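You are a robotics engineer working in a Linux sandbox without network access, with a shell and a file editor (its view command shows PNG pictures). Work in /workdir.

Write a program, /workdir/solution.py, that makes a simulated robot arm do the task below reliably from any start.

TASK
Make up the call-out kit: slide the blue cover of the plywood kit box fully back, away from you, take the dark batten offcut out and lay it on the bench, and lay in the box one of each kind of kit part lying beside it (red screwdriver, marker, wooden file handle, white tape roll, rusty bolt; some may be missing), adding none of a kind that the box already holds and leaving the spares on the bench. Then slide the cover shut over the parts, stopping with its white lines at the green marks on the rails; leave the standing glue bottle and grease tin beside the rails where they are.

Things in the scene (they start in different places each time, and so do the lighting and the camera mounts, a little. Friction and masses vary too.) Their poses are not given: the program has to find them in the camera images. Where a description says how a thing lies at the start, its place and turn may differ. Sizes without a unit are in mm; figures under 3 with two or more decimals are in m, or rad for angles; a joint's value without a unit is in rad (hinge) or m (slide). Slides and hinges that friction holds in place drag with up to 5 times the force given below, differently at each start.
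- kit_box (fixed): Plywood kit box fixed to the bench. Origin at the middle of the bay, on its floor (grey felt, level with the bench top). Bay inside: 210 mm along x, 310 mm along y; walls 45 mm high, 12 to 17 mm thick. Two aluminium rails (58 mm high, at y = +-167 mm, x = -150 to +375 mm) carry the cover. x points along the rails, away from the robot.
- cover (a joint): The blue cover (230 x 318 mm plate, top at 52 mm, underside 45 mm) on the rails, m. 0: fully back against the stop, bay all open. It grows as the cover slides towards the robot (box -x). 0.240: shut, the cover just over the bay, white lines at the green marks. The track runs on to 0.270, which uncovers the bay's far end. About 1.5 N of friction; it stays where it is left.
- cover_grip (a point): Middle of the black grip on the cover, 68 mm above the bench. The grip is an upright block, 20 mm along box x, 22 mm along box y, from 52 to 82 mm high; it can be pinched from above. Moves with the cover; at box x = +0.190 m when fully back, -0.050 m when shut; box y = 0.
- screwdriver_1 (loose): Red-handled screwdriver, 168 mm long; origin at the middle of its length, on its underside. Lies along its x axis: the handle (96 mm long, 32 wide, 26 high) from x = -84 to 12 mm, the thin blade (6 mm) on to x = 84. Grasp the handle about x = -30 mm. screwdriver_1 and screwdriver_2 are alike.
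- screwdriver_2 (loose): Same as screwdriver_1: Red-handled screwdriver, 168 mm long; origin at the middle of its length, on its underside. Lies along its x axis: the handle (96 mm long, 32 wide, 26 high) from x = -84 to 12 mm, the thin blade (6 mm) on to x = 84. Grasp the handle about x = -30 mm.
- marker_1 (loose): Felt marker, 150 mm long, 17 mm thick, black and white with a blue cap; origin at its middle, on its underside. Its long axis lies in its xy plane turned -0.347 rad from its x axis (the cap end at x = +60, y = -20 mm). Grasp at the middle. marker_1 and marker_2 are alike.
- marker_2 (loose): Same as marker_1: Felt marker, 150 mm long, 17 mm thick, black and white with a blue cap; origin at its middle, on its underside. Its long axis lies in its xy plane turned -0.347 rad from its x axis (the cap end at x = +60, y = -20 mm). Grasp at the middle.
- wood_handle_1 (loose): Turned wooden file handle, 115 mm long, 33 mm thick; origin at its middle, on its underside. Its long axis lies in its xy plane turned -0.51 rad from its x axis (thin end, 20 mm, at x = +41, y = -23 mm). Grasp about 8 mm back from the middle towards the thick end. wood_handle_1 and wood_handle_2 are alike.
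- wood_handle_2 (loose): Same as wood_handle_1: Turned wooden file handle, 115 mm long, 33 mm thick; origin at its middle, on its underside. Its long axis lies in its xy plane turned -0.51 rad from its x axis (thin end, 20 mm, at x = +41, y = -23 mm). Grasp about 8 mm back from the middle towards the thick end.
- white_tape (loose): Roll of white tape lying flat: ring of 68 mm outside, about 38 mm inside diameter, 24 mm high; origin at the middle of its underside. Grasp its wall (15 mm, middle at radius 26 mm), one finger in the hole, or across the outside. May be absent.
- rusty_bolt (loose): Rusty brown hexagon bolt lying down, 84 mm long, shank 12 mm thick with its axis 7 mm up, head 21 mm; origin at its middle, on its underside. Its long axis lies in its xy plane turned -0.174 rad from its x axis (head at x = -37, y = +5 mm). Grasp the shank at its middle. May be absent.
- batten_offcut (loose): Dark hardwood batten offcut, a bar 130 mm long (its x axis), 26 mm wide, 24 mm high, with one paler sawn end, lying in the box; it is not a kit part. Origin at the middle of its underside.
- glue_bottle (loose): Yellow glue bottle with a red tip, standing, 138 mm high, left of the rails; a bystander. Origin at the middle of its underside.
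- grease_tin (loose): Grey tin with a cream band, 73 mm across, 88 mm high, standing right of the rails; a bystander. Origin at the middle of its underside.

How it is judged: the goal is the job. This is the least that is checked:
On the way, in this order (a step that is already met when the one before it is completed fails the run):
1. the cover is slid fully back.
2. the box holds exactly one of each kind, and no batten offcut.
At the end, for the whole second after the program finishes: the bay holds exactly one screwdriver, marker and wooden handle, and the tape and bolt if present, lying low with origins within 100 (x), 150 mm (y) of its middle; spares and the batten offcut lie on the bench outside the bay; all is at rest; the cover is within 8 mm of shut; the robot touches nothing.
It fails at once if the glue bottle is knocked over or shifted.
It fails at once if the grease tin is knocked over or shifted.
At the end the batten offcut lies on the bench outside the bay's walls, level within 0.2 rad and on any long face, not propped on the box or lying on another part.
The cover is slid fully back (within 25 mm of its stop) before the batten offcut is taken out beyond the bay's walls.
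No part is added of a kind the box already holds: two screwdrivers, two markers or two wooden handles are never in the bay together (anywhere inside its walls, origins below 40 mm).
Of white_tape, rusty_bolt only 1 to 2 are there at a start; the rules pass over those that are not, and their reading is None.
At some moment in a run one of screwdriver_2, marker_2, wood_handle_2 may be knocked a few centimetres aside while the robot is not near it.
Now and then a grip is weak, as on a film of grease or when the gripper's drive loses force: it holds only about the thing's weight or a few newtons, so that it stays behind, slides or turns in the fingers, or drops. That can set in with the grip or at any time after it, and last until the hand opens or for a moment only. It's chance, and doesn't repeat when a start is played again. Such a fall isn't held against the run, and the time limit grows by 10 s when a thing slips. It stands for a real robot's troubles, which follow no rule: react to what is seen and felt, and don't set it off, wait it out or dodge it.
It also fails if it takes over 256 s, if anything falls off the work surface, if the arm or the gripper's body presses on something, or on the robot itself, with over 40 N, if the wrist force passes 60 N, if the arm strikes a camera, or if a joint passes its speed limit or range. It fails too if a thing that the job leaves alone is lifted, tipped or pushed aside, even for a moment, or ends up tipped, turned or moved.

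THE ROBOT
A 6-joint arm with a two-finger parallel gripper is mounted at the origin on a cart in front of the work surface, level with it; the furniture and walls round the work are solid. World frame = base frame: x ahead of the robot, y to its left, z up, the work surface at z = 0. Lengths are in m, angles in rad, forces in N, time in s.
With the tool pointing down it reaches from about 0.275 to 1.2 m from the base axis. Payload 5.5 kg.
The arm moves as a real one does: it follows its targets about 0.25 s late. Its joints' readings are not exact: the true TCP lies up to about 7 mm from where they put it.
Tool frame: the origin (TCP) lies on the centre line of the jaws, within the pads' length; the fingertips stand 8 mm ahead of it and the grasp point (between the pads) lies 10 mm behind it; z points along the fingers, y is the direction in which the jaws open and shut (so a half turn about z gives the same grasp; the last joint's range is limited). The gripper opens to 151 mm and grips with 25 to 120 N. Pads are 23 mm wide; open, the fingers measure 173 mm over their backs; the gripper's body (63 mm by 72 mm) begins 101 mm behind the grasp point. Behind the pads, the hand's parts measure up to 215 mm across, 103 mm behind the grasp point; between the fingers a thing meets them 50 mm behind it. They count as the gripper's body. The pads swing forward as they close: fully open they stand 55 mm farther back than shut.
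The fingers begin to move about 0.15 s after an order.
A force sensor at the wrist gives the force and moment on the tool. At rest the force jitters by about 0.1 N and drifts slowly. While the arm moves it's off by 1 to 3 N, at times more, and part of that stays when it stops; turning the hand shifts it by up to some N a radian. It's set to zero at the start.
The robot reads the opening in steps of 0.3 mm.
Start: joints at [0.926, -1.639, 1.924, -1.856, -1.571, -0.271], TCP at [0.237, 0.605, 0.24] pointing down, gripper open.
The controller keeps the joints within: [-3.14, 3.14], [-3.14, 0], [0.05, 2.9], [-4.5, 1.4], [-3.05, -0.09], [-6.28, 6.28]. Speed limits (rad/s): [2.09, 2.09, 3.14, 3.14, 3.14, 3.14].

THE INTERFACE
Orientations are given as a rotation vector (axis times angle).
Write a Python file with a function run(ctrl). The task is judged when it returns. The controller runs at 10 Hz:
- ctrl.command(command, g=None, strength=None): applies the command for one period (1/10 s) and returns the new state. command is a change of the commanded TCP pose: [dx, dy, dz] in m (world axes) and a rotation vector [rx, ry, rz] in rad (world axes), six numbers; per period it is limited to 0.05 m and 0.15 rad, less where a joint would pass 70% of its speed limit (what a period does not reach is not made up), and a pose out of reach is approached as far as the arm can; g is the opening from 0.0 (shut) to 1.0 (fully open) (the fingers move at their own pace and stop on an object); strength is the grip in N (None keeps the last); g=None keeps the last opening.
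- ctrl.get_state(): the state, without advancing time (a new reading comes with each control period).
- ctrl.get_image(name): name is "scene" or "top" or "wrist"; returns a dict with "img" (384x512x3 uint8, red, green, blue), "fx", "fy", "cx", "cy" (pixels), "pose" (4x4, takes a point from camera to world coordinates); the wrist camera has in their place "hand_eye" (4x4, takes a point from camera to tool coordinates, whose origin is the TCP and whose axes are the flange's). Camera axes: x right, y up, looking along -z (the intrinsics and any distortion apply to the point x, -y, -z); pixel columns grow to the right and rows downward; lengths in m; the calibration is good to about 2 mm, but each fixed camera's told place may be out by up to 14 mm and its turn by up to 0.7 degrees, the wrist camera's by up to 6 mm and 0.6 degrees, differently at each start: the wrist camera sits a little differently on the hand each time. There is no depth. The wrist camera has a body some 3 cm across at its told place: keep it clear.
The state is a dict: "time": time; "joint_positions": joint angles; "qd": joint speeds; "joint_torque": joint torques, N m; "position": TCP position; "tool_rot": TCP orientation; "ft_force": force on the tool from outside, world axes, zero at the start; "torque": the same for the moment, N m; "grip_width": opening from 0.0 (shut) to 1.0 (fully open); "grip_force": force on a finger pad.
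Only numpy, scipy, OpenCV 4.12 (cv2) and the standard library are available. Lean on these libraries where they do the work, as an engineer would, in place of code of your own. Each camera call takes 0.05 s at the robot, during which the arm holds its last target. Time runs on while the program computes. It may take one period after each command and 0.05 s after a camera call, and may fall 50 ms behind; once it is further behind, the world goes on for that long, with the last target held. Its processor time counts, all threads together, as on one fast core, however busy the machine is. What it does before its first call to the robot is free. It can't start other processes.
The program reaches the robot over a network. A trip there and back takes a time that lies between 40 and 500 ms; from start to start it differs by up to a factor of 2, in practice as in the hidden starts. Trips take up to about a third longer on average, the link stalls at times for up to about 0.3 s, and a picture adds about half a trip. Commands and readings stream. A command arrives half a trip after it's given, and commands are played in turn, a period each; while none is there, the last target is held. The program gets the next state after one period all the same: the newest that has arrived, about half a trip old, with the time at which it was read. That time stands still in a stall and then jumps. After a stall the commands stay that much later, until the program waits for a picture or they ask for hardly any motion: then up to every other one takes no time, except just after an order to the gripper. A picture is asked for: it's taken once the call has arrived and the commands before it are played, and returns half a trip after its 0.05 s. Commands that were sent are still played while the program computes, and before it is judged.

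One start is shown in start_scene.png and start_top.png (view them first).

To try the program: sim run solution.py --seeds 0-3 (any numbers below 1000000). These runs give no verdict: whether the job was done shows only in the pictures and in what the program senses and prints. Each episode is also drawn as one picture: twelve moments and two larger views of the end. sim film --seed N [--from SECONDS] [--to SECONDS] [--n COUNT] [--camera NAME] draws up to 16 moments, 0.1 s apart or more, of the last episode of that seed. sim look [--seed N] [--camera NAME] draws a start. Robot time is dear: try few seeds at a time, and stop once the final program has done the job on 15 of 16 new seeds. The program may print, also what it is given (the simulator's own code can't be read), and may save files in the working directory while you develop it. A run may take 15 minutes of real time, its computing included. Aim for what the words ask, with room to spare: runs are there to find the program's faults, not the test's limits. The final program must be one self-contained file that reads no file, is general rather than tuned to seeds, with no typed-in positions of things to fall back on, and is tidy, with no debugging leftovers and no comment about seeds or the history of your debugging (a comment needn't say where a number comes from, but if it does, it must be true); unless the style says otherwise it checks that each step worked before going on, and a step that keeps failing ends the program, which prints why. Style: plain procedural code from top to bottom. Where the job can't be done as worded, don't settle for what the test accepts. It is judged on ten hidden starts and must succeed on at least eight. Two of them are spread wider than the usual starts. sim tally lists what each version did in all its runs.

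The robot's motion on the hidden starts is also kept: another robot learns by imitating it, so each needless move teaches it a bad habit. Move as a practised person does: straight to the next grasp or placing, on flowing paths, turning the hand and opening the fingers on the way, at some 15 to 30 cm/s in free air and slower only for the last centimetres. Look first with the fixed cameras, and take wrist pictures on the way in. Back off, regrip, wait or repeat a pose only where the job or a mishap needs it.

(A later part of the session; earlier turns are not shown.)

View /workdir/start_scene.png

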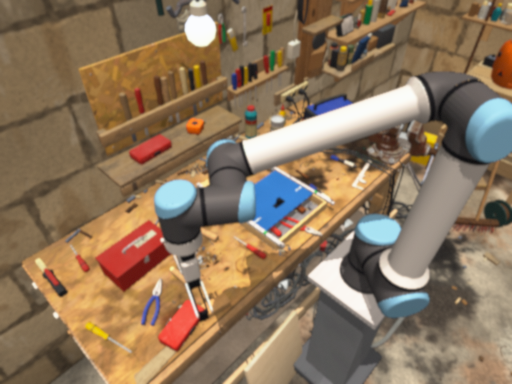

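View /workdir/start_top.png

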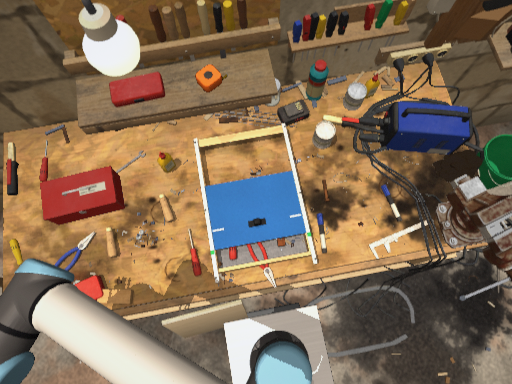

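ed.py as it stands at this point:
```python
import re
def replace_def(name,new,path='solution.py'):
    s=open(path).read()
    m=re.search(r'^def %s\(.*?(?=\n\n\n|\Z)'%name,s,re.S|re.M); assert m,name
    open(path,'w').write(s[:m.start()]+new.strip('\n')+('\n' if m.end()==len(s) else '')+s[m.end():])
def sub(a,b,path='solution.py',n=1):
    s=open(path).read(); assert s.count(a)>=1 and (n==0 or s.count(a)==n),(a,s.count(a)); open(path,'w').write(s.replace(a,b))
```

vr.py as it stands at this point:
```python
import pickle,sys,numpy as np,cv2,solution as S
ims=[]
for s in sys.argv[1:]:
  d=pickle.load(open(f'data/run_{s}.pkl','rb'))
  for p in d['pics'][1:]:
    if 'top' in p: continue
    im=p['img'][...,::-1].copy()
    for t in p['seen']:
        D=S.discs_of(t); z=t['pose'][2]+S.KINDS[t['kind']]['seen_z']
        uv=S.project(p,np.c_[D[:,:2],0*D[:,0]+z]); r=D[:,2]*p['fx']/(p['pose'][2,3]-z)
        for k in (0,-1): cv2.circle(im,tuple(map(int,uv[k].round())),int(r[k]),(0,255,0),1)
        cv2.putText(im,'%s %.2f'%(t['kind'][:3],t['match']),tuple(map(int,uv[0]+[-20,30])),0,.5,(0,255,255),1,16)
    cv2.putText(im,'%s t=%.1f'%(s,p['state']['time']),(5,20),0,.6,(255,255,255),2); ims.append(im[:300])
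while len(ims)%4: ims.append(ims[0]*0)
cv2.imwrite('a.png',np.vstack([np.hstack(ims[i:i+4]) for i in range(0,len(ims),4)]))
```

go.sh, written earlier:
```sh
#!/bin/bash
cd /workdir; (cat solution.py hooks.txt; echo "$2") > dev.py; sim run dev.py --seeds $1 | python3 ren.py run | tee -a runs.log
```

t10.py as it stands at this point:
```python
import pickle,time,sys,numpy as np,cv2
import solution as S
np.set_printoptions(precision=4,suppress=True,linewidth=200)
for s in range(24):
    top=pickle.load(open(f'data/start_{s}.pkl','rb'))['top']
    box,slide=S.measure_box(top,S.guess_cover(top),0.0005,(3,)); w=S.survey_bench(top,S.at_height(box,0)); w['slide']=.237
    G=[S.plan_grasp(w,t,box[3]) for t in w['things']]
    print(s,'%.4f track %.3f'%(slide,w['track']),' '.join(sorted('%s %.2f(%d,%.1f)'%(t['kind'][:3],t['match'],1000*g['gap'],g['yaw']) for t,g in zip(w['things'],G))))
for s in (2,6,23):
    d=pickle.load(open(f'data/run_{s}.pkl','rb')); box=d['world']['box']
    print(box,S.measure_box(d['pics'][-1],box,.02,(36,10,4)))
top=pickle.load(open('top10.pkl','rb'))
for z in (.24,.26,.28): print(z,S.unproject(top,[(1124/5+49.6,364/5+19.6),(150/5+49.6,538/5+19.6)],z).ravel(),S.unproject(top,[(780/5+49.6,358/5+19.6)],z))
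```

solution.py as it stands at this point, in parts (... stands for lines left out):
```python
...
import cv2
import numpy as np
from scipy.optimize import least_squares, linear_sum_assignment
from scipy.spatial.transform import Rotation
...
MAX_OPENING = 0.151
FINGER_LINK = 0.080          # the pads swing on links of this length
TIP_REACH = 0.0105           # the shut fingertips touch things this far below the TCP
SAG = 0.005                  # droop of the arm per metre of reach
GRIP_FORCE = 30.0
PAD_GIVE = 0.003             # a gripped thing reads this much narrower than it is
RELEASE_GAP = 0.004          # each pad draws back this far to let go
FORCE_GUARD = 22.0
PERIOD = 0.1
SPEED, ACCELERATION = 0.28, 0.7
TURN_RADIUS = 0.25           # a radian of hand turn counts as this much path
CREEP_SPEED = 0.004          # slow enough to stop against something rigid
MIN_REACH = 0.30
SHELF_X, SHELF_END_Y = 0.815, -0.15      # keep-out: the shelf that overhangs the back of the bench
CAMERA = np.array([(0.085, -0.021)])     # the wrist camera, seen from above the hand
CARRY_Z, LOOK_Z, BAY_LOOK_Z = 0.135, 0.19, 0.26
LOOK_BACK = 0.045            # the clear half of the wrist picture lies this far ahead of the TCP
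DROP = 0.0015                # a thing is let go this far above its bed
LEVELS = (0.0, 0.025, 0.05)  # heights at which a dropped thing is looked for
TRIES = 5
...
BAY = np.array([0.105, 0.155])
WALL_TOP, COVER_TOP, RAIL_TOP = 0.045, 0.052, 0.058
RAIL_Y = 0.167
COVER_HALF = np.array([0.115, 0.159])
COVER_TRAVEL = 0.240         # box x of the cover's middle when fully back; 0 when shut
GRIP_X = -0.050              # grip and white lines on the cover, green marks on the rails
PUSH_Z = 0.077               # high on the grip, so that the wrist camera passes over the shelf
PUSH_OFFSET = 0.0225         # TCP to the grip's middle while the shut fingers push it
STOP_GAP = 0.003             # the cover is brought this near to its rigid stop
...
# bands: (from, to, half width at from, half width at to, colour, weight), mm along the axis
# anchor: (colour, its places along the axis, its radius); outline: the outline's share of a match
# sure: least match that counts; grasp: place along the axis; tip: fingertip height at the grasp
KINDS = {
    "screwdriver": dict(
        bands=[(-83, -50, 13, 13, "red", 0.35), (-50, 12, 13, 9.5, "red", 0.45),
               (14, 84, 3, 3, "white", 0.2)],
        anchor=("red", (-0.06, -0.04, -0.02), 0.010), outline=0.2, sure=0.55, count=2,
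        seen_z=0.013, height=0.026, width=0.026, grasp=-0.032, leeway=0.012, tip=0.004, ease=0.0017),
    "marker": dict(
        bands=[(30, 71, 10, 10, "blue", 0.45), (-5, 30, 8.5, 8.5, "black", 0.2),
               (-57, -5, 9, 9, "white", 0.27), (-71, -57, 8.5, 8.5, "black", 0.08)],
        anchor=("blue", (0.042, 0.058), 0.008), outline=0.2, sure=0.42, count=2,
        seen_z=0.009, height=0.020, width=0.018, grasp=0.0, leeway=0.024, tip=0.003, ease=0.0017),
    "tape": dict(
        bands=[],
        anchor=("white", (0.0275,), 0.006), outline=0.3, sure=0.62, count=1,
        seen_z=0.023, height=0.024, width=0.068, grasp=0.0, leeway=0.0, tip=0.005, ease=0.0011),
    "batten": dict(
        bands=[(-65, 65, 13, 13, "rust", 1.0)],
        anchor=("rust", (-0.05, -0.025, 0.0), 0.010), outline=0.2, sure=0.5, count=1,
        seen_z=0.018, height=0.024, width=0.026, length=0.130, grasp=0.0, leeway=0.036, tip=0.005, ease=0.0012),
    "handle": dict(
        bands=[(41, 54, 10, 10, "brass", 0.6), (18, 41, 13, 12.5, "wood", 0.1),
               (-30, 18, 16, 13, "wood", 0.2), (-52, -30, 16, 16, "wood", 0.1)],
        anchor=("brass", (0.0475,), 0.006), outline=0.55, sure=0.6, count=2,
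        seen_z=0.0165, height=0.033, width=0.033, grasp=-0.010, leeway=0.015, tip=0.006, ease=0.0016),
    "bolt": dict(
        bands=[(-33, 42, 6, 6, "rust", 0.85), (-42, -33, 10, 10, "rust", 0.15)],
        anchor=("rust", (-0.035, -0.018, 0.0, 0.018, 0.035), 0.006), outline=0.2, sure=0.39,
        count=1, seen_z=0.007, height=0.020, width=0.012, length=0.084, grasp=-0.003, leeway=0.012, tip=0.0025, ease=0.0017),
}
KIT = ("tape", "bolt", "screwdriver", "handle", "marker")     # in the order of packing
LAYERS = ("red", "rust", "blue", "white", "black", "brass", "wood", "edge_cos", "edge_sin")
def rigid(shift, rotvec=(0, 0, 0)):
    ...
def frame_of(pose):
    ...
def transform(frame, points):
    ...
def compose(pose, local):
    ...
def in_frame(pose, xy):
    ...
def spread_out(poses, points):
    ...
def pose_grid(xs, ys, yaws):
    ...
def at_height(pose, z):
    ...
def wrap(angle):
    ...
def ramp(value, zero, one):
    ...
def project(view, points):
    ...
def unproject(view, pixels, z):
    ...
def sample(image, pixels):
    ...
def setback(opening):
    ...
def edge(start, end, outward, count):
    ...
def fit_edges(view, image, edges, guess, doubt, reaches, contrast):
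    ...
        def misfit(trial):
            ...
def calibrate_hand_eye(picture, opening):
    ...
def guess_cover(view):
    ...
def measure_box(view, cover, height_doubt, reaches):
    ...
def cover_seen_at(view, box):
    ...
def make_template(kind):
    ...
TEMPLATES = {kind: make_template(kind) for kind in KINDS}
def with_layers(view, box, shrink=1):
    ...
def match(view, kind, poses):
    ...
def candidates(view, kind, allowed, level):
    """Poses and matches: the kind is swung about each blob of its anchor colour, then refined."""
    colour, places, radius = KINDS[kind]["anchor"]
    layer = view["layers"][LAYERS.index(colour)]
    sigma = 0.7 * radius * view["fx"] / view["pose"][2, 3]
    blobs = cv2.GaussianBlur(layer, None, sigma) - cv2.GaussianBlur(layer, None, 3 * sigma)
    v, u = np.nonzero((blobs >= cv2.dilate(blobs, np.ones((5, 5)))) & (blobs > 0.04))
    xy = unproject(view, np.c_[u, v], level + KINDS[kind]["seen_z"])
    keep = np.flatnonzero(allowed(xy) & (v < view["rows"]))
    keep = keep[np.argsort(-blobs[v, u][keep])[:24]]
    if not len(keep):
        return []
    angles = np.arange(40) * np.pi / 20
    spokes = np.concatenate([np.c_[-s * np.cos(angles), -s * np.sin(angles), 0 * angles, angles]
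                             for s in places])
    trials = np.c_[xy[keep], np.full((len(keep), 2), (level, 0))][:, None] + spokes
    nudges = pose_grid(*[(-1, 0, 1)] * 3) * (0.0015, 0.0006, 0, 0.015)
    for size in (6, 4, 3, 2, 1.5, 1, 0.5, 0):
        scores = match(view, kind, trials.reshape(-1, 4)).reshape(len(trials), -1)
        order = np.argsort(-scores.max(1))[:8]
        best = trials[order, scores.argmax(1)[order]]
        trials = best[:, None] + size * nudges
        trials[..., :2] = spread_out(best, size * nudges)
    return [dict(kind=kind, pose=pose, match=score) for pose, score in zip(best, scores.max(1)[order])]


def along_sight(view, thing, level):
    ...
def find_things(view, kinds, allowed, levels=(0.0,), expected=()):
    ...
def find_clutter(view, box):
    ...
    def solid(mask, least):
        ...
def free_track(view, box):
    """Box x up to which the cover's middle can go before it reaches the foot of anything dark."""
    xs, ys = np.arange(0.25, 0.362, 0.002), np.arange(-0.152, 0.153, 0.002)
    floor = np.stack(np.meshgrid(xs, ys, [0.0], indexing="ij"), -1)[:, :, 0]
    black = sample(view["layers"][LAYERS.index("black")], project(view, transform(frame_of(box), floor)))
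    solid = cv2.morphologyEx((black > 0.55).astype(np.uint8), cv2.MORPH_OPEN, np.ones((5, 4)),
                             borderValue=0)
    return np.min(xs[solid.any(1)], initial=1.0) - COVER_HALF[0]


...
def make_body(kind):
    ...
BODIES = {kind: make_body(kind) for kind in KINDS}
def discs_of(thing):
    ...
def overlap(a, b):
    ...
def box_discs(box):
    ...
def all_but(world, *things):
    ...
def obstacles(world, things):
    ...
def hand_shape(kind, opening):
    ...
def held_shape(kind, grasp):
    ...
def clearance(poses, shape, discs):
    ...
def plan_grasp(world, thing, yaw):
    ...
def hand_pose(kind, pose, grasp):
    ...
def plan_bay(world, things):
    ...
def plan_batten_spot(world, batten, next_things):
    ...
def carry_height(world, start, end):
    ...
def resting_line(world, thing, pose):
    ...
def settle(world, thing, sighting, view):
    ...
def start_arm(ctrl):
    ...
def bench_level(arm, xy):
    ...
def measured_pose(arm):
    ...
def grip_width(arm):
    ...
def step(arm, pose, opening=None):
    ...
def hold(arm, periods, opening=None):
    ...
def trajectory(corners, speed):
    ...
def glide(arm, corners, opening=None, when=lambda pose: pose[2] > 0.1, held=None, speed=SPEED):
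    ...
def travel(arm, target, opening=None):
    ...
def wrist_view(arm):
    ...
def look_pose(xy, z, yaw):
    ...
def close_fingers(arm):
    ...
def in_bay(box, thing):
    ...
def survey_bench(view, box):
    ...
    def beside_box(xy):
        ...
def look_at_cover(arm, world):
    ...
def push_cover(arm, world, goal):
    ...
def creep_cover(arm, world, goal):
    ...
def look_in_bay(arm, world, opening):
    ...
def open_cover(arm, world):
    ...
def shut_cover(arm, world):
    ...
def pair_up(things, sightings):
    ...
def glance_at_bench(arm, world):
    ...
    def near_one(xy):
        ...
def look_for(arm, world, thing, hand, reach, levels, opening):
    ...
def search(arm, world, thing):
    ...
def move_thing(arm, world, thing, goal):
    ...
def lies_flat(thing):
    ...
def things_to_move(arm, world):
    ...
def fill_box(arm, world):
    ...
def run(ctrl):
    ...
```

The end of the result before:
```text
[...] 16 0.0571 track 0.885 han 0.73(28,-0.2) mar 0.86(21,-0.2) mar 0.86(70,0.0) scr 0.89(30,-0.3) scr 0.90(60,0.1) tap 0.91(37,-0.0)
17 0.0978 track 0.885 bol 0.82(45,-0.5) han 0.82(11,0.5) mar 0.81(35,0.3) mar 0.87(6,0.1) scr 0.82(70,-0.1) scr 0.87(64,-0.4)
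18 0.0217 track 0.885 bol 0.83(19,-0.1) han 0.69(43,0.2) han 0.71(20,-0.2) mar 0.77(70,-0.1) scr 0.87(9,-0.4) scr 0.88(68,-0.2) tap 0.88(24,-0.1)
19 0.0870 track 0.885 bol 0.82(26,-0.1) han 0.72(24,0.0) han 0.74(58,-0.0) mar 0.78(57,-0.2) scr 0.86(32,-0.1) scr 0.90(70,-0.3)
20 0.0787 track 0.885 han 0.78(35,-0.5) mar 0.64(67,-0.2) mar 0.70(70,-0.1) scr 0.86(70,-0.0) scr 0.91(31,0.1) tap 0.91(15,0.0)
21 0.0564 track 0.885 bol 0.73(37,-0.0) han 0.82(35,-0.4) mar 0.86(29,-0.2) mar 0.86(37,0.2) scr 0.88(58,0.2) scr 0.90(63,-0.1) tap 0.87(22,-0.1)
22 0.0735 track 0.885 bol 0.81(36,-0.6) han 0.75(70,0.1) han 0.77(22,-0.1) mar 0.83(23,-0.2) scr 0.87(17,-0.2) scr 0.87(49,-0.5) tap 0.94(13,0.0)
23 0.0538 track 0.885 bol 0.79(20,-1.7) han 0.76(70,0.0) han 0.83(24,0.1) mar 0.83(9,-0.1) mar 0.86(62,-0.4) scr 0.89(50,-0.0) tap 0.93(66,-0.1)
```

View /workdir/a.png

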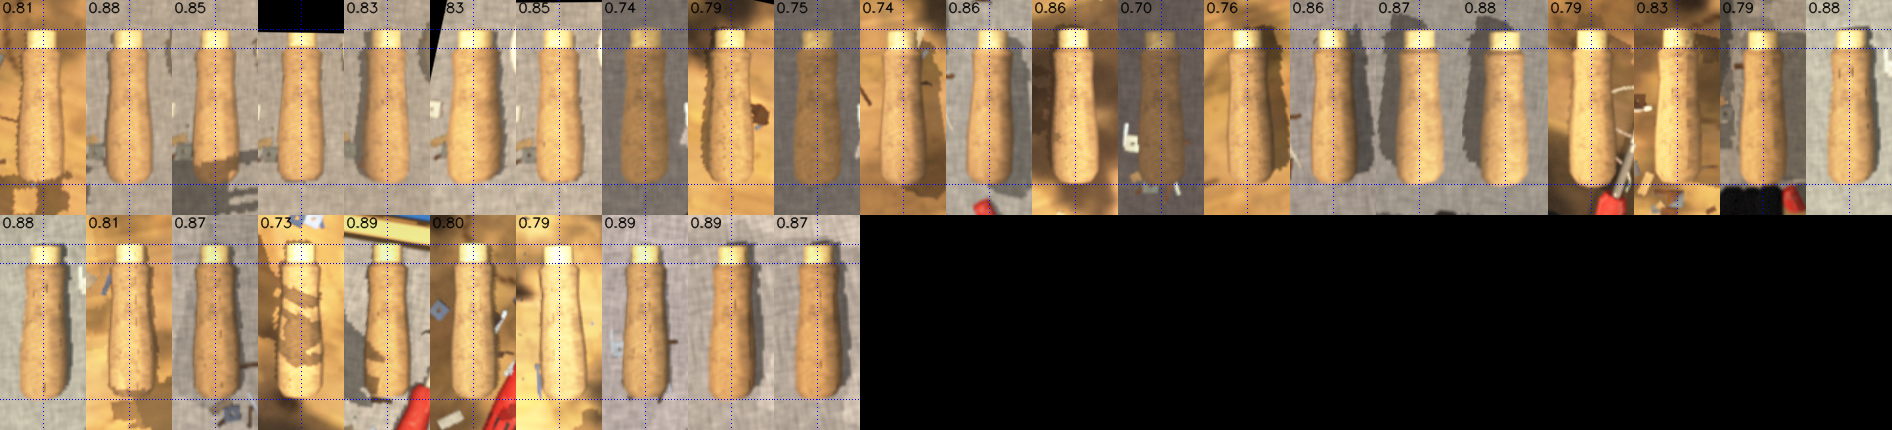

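```bash
cd /workdir; cat > t14.py <<'E'
import pickle,sys,glob,numpy as np,cv2,solution as S
d=pickle.load(open('data/run_14.pkl','rb')); p=[p for p in d['pics'] if 'now' in p and abs(p['state']['time']-44)<.5][0]
v=S.with_layers(p,d['world']['box'],2); t=[t for t in p['seen'] if t['kind']=='screwdriver'][0]
print(S.match(v,'screwdriver',t['pose'][None]),p['img'][170:190:5,243],np.percentile(p['img'],1))
A=np.hstack([cv2.resize(v['layers'][i],None,fx=1.5,fy=1.5)*255 for i in (0,1,3,4,5)])
ims=[]
for s in range(24):
    top=pickle.load(open(f'data/start_{s}.pkl','rb'))['top']; box,sl=S.measure_box(top,S.guess_cover(top),0.0005,(3,)); box[2]=0; v=S.with_layers(top,box)
    X,Y=np.meshgrid(np.arange(.40,.26,-.001),np.arange(-.06,-.22,-.001),indexing='ij'); uv=S.project(top,S.transform(S.frame_of(box),np.stack([X,Y,0*X],-1)))
    b=cv2.cvtColor((S.sample(v['layers'][4],uv)*255).astype('u1'),8); o=np.hstack([S.sample(top['img'],uv)[:140,:160,::-1],b[:140,:160]]); o[38,::3]=(0,255,0); o[::3,[92,252]]=(0,255,0)
    cv2.putText(o,'%d %.3f'%(s,S.free_track(v,box)),(3,135),0,.5,(255,255,255),1,16); ims.append(o)
cv2.imwrite('a.png',np.vstack([cv2.cvtColor(A.astype('u1'),8)]+[np.hstack(ims[i:i+6]) for i in range(0,24,6)]))
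E
python3 t14.py
```

View /workdir/a.png

```text
[0.85992589] [[132  59  52]
 [ 98  54  48]
 [124  58  49]
 [137  53  46]] 16.0
```

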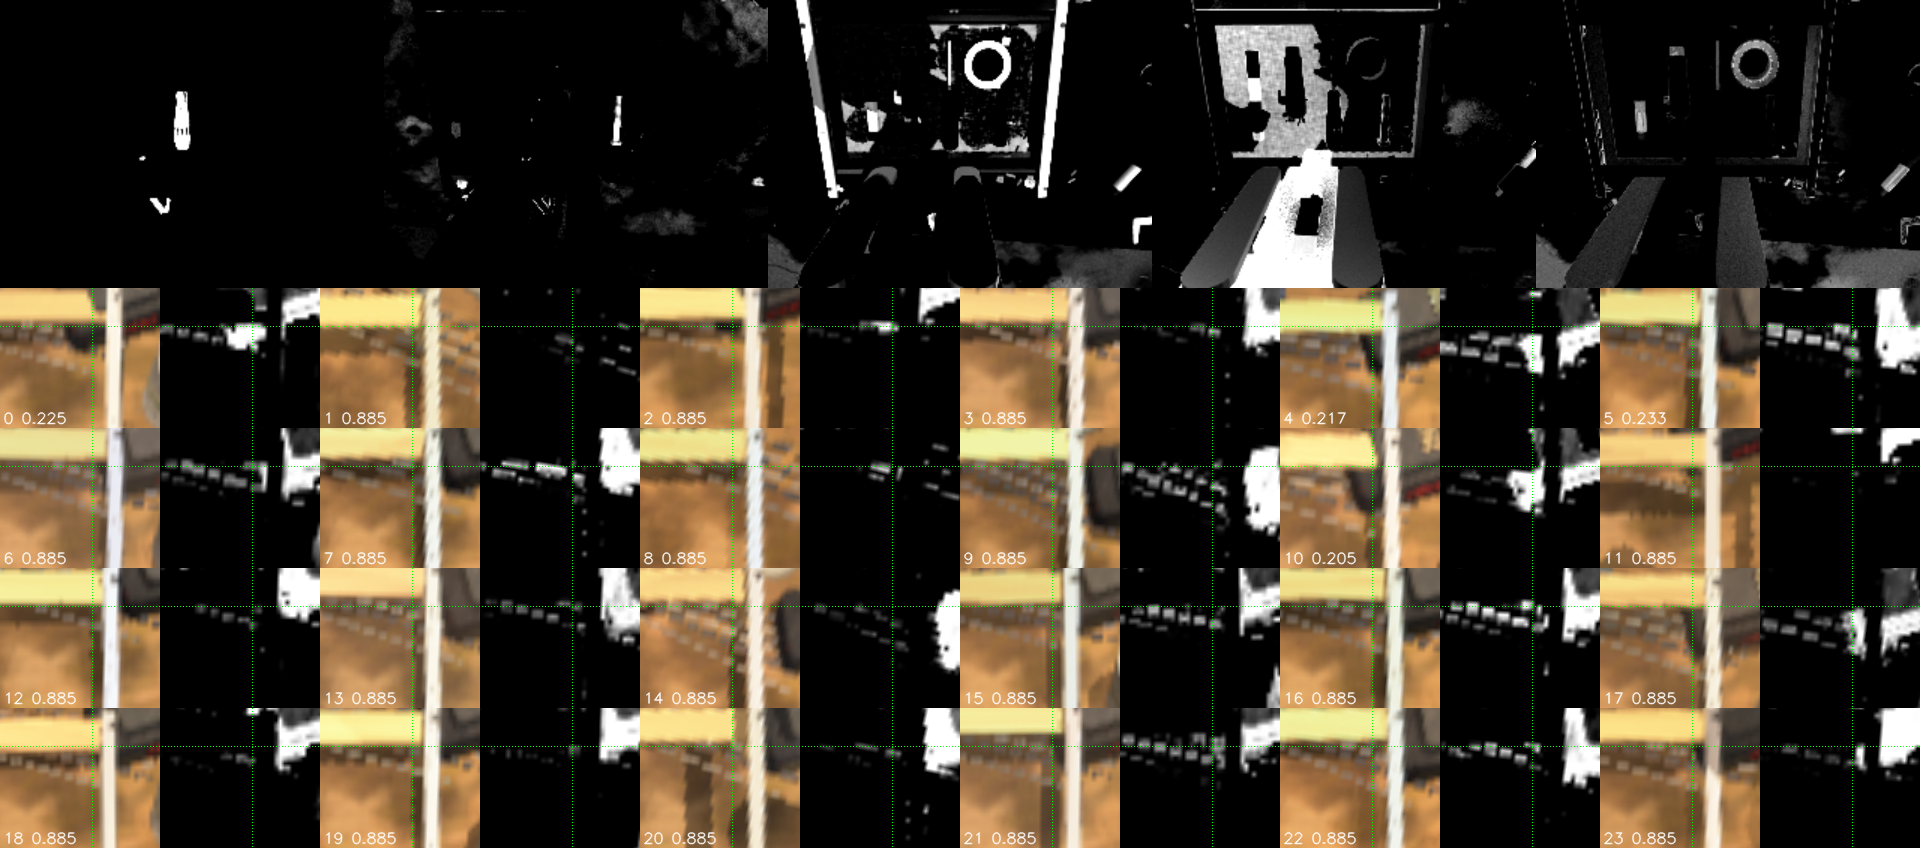

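```bash
cd /workdir; python3 - <<'E'
from ed import *
sub('''    angles = np.arange(40) * np.pi / 20
    spokes = np.concatenate([np.c_[-s * np.cos(angles), -s * np.sin(angles), 0 * angles, angles]
                             for s in places])
    trials = np.c_[xy[keep], np.full((len(keep), 2), (level, 0))][:, None] + spokes
''','''    spokes = np.array([(-s * np.cos(angle), -s * np.sin(angle), 0, angle)
                       for angle in np.arange(-10, 30) * np.pi / 20 for s in places])
    trials = np.c_[xy[keep], np.full((len(keep), 2), (level, 0))][:, None] + spokes
    trials = trials.reshape(2 * len(keep), -1, 4)      # either way round competes on its own
''')
sub('order = np.argsort(-scores.max(1))[:8]','order = np.argsort(-scores.max(1))[:12]')
sub('(-0.06, -0.04, -0.02)','(-0.07, -0.045, -0.02, 0.0)')
sub('sure=0.39','sure=0.47')
sub('np.arange(-0.152, 0.153, 0.002)','np.arange(-0.156, 0.157, 0.002)')
sub('black > 0.55','black > 0.5')
E
python3 t13.py;  python3 t10.py 2>&1| head -24 | cut -c1-22 | tr '\n' ' '; echo
./go.sh 7,12,15,18 "DROPS={k:(lambda b,p,y=y:abs(b[1])<y and p[2]>.1) for k,y in dict(tape=.165,screwdriver=.16,handle=.12,bolt=.18,marker=.15).items()}" | cut -c1-200;  python3 vr.py 7 12 15 18
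```

```text
batten 14 low [(0.94, '3', 8), (0.95, '1', 7), (0.95, '23', 8), (0.95, '3', 12), (0.95, '5', 9)] 
   other []
screwdriver 28 low [(0.74, '5', 52), (0.79, '3', 47), (0.82, '8', 49), (0.83, '14', 16), (0.84, '4', 41)] 
   other [(0.63, '8', 35, '')]
tape 19 low [(0.69, '3', 47), (0.71, '8', 49), (0.77, '5', 52), (0.79, '14', 16), (0.79, '6', 48)] 
   other [(0.87, '1', 47, 'bay'), (0.36, '5', 52, 'bay')]
bolt 23 low [(0.71, '14', 24), (0.74, '14', 44), (0.81, '5', 52), (0.82, '1', 22), (0.82, '1', 56)] 
   other [(0.77, '1', 47, 'bay')]
marker 34 low [(0.66, '3', 47), (0.75, '14', 44), (0.77, '14', 8), (0.78, '5', 52), (0.79, '1', 40)] 
   other [(0.43, '1', 30, ''), (0.42, '20', 31, ''), (0.42, '14', 38, ''), (0.42, '11', 47, ''), (0.42, '1', 40, '')]
handle 32 low [(0.7, '14', 44), (0.73, '5', 45), (0.74, '10', 13), (0.74, '11', 40), (0.75, '10', 41)] 
   other [(0.51, '6', 37, ''), (0.5, '6', 41, ''), (0.47, '23', 8, 'bay'), (0.46, '5', 45, ''), (0.46, '23', 31, '')]
0 0.0375 track 0.225 b 1 0.0879 track 0.885 b 2 0.0597 track 0.885 b 3 0.1098 track 0.885 b 4 0.0583 track 0.203 h 5 0.1123 track 0.233 b 6 0.0209 track 0.885 b 7 0.0895 track 0.885 b 8 0.0320 track 0.885 b 9 0.0476 track 0.885 b 10 0.0674 track 0.205  11 0.1044 track 0.885  12 0.0853 track 0.885  13 0.1125 track 0.885  14 0.0550 track 0.885  15 0.0617 track 0.885  16 0.0571 track 0.885  17 0.0978 track 0.225  18 0.0217 track 0.885  19 0.0870 track 0.885  20 0.0787 track 0.885  21 0.0564 track 0.885  22 0.0735 track 0.885  23 0.0538 track 0.885  
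seed 7: ran (53.18 s, 1.34 s of it while the program computed)
  peaks (forces smoothed over 0.04 s; joint_speed as a share of its limit): {'wrist_N': 30.22, 'joint_speed': 0.31}
  printed:
    0.3 box [ 0.503  0.024  0.    -0.06 ] slide 0.0895
    0.6 top scr 0.91 0.370 0.281 -0.49 | scr 0.88 0.475 0.385 -0.07 | mar 0.87 0.544 -0.307 -0.02 | han 0.84 0.481 -0.492 -0.05 | bol 0.81 0.440 -0.417 -0.19 | han 0.77 0.406 -0.278 0.40
    4.1 box [ 0.5    0.022 -0.001 -0.071] slide 0.0912
    8.7 seen bat 0.95 0.499 -0.007 -3.10 | mar 0.90 0.512 0.117 -0.10
    8.7 cover at 0.2340000000000002
    9.0 MOVE batten [ 0.499 -0.007  0.     3.179] slope 0.00 off [0.    0.    0.    3.142] open 0.048 gap 0.070 goal [ 0.6   -0.406  0.    -3.213] [ 0.13 -0.42]
    11.0 held 0.0246 F [ 3.707 -0.732  7.256] gf 30
    16.6 seen bol 0.89 0.430 -0.420 -0.22 | han 0.82 0.467 -0.495 -0.07
    16.6 MOVE bolt [ 0.43  -0.42   0.    -0.217] slope 0.00 off [-0.003  0.     0.     0.   ] open 0.034 gap 0.027 goal [ 0.533 -0.081  0.    -0.071] [ 0.04 -0.1 ]
    18.5 held 0.0089 F [-0.68  -0.165  5.657] gf 30
    20.1 TEST DROP bolt
    20.8 GLIDE lost [ 0.53  -0.08   0.033 -0.071] [1.075 0.73  1.92 ]
    The bolt slipped or was missed; looking for it.
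    22.7 seen bol 0.85 0.524 -0.079 -0.34
    24.9 seen scr 0.93 0.371 0.283 -0.50 | scr 0.64 0.403 0.394 3.02
    24.9 MOVE screwdriver [ 0.371  0.283  0.    -0.501] slope 0.00 off [-0.032  0.     0.     0.   ] open 0.048 gap 0.056 goal [ 0.498 -0.014  0.    -0.071] [ 0.    -0.036]
    26.8 held 0.0226 F [-2.096 -0.772  9.236] gf 30
    27.8 TEST DROP screwdriver
    28.5 GLIDE lost [ 0.447  0.036  0.131 -0.137] [-1.943 -0.553 -0.081]
    The screwdriver slipped or was missed; looking for it.
    30.0 seen 
    31.2 seen mar 0.80 0.512 0.117 -0.11 | scr 0.58 0.479 0.384 -0.09
    32.9 seen scr 0.82 0.357 0.147 -0.07
    32.9 MOVE screwdriver [ 0.357  0.144  0.031 -0.067] slope 0.35 off [-0.032  0.     0.     0.   ] open 0.048 gap 0.029 goal [ 0.498 -0.014  0.    -0.071] [ 0.    -0.036]
    35.0 held 0.0218 F [-1.923 -0.22   7.169] gf 30
    40.0 seen han 0.72 0.402 -0.286 0.46
    40.0 MOVE handle [ 0.402 -0.286  0.     0.456] slope 0.00 off [-0.025  0.     0.     0.   ] open 0.055 gap 0.009 goal [ 0.522  0.044  0.    -0.071] [0.02  0.024]
    41.9 held 0.0305 F [-1.104  0.927  7.005] gf 30
    43.3 TEST DROP handle
    44.2 GLIDE lost [ 0.497  0.046  0.051 -0.071] [ 0.179  0.872 -0.976]
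    The handle slipped or was missed; looking for it.
    46.1 seen mar 0.90 0.512 0.117 -0.11 | han 0.90 0.480 -0.110 -0.24 | scr 0.85 0.503 -0.008 0.01
    47.0 seen han 0.87 0.482 -0.110 -0.22 | mar 0.87 0.514 0.117 -0.11 | scr 0.84 0.504 -0.008 0.01 | bol 0.84 0.529 -0.066 -0.76
    51.8 box [ 0.5    0.022  0.001 -0.07 ] slide -0.0013
    The kit is made up and the cover is shut.
seed 12: ran (62.57 s, 1.09 s of it while the program computed)
  peaks (forces smoothed over 0.04 s; joint_speed as a share of its limit): {'wrist_N': 14.46, 'joint_speed': 0.31}
  printed:
    0.2 box [ 0.487  0.036 -0.008 -0.085] slide 0.0853
    0.5 top scr 0.90 0.500 0.331 0.08 | scr 0.87 0.493 0.384 -0.06 | mar 0.86 0.610 -0.257 0.29 | bol 0.85 0.500 0.270 0.52 | han 0.82 0.490 -0.307 -0.54 | han 0.72 0.473 -0.386 -0.21
    3.9 box [ 0.486  0.026 -0.001 -0.082] slide 0.0863
    8.3 seen bat 0.95 0.478 -0.042 -3.06 | mar 0.79 0.490 0.131 -0.16 | mar 0.36 0.590 0.117 3.04
    8.3 cover at 0.2360000000000002
    8.5 MOVE batten [ 0.478 -0.042  0.     3.224] slope 0.00 off [0.    0.    0.    3.142] open 0.048 gap 0.037 goal [ 0.473  0.469  0.    -3.224] [-0.05  0.44]
    10.6 held 0.0246 F [-1.482  0.636  8.181] gf 32
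    16.6 seen bol 0.91 0.499 0.261 0.54 | scr 0.87 0.489 0.375 -0.07 | scr 0.74 0.567 0.330 0.06
    16.6 MOVE bolt [0.499 0.261 0.    0.539] slope 0.00 off [-0.003  0.     0.     0.   ] open 0.034 gap 0.019 goal [ 0.518 -0.077  0.    -0.082] [ 0.04 -0.1 ]
    18.3 held 0.0089 F [-0.828  0.276  8.371] gf 30
    19.1 TEST DROP bolt
    19.8 GLIDE lost [0.507 0.068 0.135 0.185] [ 0.486 -0.605  0.275]
    The bolt slipped or was missed; looking for it.
    21.1 seen mar 0.79 0.489 0.131 -0.16 | bol 0.77 0.528 0.248 -2.83
    21.1 MOVE bolt [0.528 0.248 0.    3.448] slope 0.00 off [-0.003  0.     0.     3.142] open 0.034 gap 0.011 goal [ 0.508 -0.076  0.    -3.224] [ 0.03 -0.1 ]
    23.4 held 0.0089 F [-0.485  0.064  8.157] gf 30
    29.7 seen scr 0.93 0.491 0.378 -0.06 | scr 0.74 0.574 0.334 0.05
    29.7 MOVE screwdriver [ 0.491  0.378  0.    -0.06 ] slope 0.00 off [-0.032  0.     0.     0.   ] open 0.048 gap 0.021 goal [ 0.482 -0.026  0.    -0.082] [ 0.    -0.052]
    31.6 held 0.0226 F [-2.805 -0.679  8.404] gf 29
    32.9 TEST DROP screwdriver
    33.7 GLIDE lost [ 0.45  -0.014  0.111 -0.082] [-0.258  2.144  0.994]
    The screwdriver slipped or was missed; looking for it.
    35.3 seen scr 0.87 0.473 0.083 0.08 | mar 0.86 0.521 0.070 1.66 | scr 0.56 0.572 0.333 0.03
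    37.8 seen han 0.87 0.493 -0.318 -0.57 | han 0.77 0.476 -0.400 -0.22
    37.8 MOVE handle [ 0.493 -0.318  0.    -0.569] slope 0.00 off [-0.01  0.    0.    0.  ] open 0.055 gap 0.024 goal [ 0.503 -0.02   0.    -0.082] [ 0.02  -0.044]
    39.7 held 0.0302 F [-2.064  2.259  9.815] gf 30
    41.1 TEST DROP handle
    41.8 GLIDE lost [ 0.493 -0.019  0.049 -0.082] [-0.523  1.793  1.894]
    The handle slipped or was missed; looking for it.
    43.3 seen han 0.89 0.475 -0.091 0.42 | scr 0.81 0.474 0.085 0.10
    43.3 MOVE handle [ 0.478 -0.09   0.018  0.419] slope 0.29 off [0.005 0.    0.    0.   ] open 0.041 gap 0.002 goal [ 0.503 -0.02   0.    -0.082] [ 0.02  -0.044]
    45.4 held 0.0198 F [-3.498  0.858 11.291] gf 21
    The handle slipped or was missed; looking for it.
    47.8 seen han 0.85 0.475 -0.089 0.42
    47.9 MOVE handle [ 0.476 -0.09   0.018  0.419] slope 0.29 off [0.005 0.    0.    0.   ] open 0.041 gap 0.002 goal [ 0.503 -0.02   0.    -0.082] [ 0.02  -0.044]
    50.1 held 0.0201 F [-3.694  1.632 11.504] gf 22
    The handle slipped or was missed; looking for it.
    52.3 seen han 0.85 0.476 -0.089 0.43
    52.4 MOVE handle [ 0.478 -0.09   0.018  0.426] slope 0.29 off [0.005 0.    0.    0.   ] open 0.041 gap 0.002 goal [ 0.503 -0.02   0.    -0.082] [ 0.02  -0.044]
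    54.4 held 0.0198 F [-3.339  0.577 10.85 ] gf 21
    The handle slipped or was missed; looking for it.
    56.6 seen han 0.85 0.475 -0.088 0.43
    56.6 MOVE handle [ 0.477 -0.089  0.018  0.426] slope 0.29 off [0.005 0.    0.    0.   ] open 0.041 gap 0.002 goal [ 0.503 -0.02   0.    -0.082] [ 0.02  -0.044]
    58.8 held 0.0198 F [-3.866  1.366 11.759] gf 22
    The handle slipped or was missed; looking for it.
    61.2 seen han 0.84 0.477 -0.088 0.42
    Stopped: the handle could not be put in its place in 5 tries
seed 15: ran (57.78 s, 1.02 s of it while the program computed)
  peaks (forces smoothed over 0.04 s; joint_speed as a share of its limit): {'wrist_N': 26.4, 'joint_speed': 0.31}
  printed:
    0.3 box [ 0.506  0.026 -0.007 -0.108] slide 0.0617
    0.5 top scr 0.90 0.481 -0.264 0.43 | tap 0.89 0.518 -0.334 0.82 | scr 0.86 0.492 0.407 -0.23 | mar 0.82 0.380 0.276 0.19 | han 0.82 0.458 -0.204 0.18 | bol 0.80 0.514 -0.447 -0.44 | han 0.77 0.539
    4.0 box [ 0.503  0.018 -0.002 -0.115] slide 0.0637
    8.7 seen bat 0.95 0.495 -0.034 -0.28 | mar 0.85 0.506 0.124 0.01 | mar 0.39 0.607 0.124 -3.13
    8.7 cover at 0.2330000000000002
    9.1 MOVE batten [ 0.495 -0.034  0.    -0.277] slope 0.00 off [0. 0. 0. 0.] open 0.048 gap 0.053 goal [ 0.644 -0.411  0.    -0.115] [ 0.19 -0.41]
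    11.3 held 0.0246 F [-3.531  0.802 14.781] gf 32
    16.8 seen tap 0.95 0.514 -0.341 1.29 | scr 0.59 0.480 -0.271 0.41
    16.8 MOVE tape [ 0.514 -0.341  0.     1.286] slope 0.00 off [ 0.     0.     0.    -1.402] open 0.090 gap 0.019 goal [ 0.543 -0.063  0.     1.286] [ 0.05  -0.076]
    18.7 held 0.0654 F [-1.871  1.44  10.381] gf 32
    20.0 TEST DROP tape
    20.8 GLIDE lost [ 0.543 -0.063  0.027 -0.115] [-0.316  0.329  0.254]
    The tape slipped or was missed; looking for it.
    22.3 seen tap 0.92 0.559 -0.068 2.31^0.025
    24.8 seen bol 0.94 0.511 -0.457 -0.48
    24.8 MOVE bolt [ 0.511 -0.457  0.    -0.479] slope 0.00 off [-0.003  0.     0.     0.   ] open 0.034 gap 0.051 goal [ 0.461 -0.078  0.    -0.115] [-0.03 -0.1 ]
    26.7 held 0.0089 F [-0.477  0.149  6.488] gf 30
    28.4 TEST DROP bolt
    29.1 GLIDE lost [ 0.458 -0.078  0.033 -0.115] [-1.86  -0.083  2.93 ]
    The bolt slipped or was missed; looking for it.
    30.8 seen han 0.75 0.451 -0.213 0.16 | bol 0.59 0.485 -0.104 -0.34
    32.4 seen scr 0.96 0.479 -0.276 0.41 | han 0.67 0.453 -0.216 0.16
    32.4 MOVE screwdriver [ 0.479 -0.276  0.     0.411] slope 0.00 off [-0.032  0.     0.     0.   ] open 0.048 gap 0.020 goal [ 0.5   -0.002  0.    -0.115] [ 0.   -0.02]
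    34.3 held 0.0229 F [-1.754  1.103  9.32 ] gf 30
    35.5 TEST DROP screwdriver
    36.5 GLIDE lost [ 0.468  0.002  0.033 -0.115] [-0.512  1.499 -0.424]
    The screwdriver slipped or was missed; looking for it.
    38.4 seen scr 0.87 0.528 0.003 -1.77
    40.0 seen han 0.77 0.453 -0.215 0.16
    40.0 MOVE handle [ 0.453 -0.215  0.     0.157] slope 0.00 off [-0.01  0.    0.    0.  ] open 0.055 gap 0.014 goal [ 0.458 -0.021  0.    -0.115] [-0.04  -0.044]
    41.8 held 0.0307 F [-4.236  2.954 19.264] gf 30
    42.8 TEST DROP handle
    43.5 GLIDE lost [ 0.448 -0.02   0.049 -0.115] [-0.509  0.599 -0.738]
    The handle slipped or was missed; looking for it.
    45.0 seen han 0.86 0.472 -0.084 0.32 | scr 0.84 0.530 0.004 -1.65
    45.0 MOVE handle [ 0.473 -0.084  0.023  0.322] slope 0.08 off [-0.  0.  0.  0.] open 0.055 gap 0.013 goal [ 0.459 -0.013  0.    -0.115] [-0.04  -0.036]
    47.2 held 0.0285 F [-0.179  0.845  4.411] gf 30
    51.3 seen han 0.88 0.462 -0.017 -0.16 | scr 0.86 0.531 0.005 -1.62 | mar 0.83 0.507 0.125 0.01 | tap 0.80 0.564 -0.065 -1.81 | bol 0.77 0.473 -0.100 -0.57 | mar 0.39 0.608 0.125 3.13
    56.5 box [ 0.502  0.019  0.002 -0.114] slide -0.0020
    The kit is made up and the cover is shut.
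seed 18: ran (22.65 s, 0.7 s of it while the program computed)
  peaks (forces smoothed over 0.04 s; joint_speed as a share of its limit): {'wrist_N': 56.97, 'joint_speed': 0.28}
  printed:
    0.2 box [ 0.498  0.022 -0.019 -0.103] slide 0.0217
    0.5 top tap 0.88 0.504 -0.414 1.14 | scr 0.87 0.413 -0.265 -0.19 | scr 0.87 0.606 0.232 -0.37 | bol 0.83 0.632 -0.228 -0.11 | mar 0.77 0.377 0.344 -0.14 | han 0.71 0.549 0.329 -0.22 | han 0.69 0.5
    3.9 box [ 0.493  0.011 -0.001 -0.104] slide 0.0236
    8.7 seen bat 0.95 0.473 -0.055 3.13 | mar 0.91 0.502 0.114 0.15 | mar 0.37 0.600 0.128 -3.01
    8.7 cover at 0.2350000000000002
    9.0 MOVE batten [ 0.473 -0.055  0.     3.127] slope 0.00 off [0.    0.    0.    3.142] open 0.048 gap 0.038 goal [ 0.364 -0.358  0.    -3.246] [-0.09 -0.38]
    11.0 held 0.0246 F [ 3.318 -1.973  9.077] gf 30
    15.7 seen tap 0.89 0.508 -0.434 0.18
    15.8 MOVE tape [ 0.508 -0.434  0.     0.18 ] slope 0.00 off [ 0.     0.     0.    -0.284] open 0.090 gap 0.031 goal [ 0.534 -0.07   0.     0.18 ] [ 0.05  -0.076]
    17.6 held 0.0662 F [-1.263  1.424  9.353] gf 32
    19.2 TEST DROP tape
    20.1 GLIDE lost [ 0.534 -0.07   0.018 -0.104] [ 0.764 -0.079  0.8  ]
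    The tape slipped or was missed; looking for it.
    21.2 GLIDE blocked [ 0.534 -0.07   0.018 -0.104] [ 0.277 -0.576  0.425]
    Stopped: the hand met something in what should be free air
seed 7 drawn, picture: /workdir/pics/film_59_7.png
seed 12 drawn, picture: /workdir/pics/film_59_12.png
seed 15 drawn, picture: /workdir/pics/film_59_15.png
seed 18 drawn, picture: /workdir/pics/film_59_18.png
4 run
```

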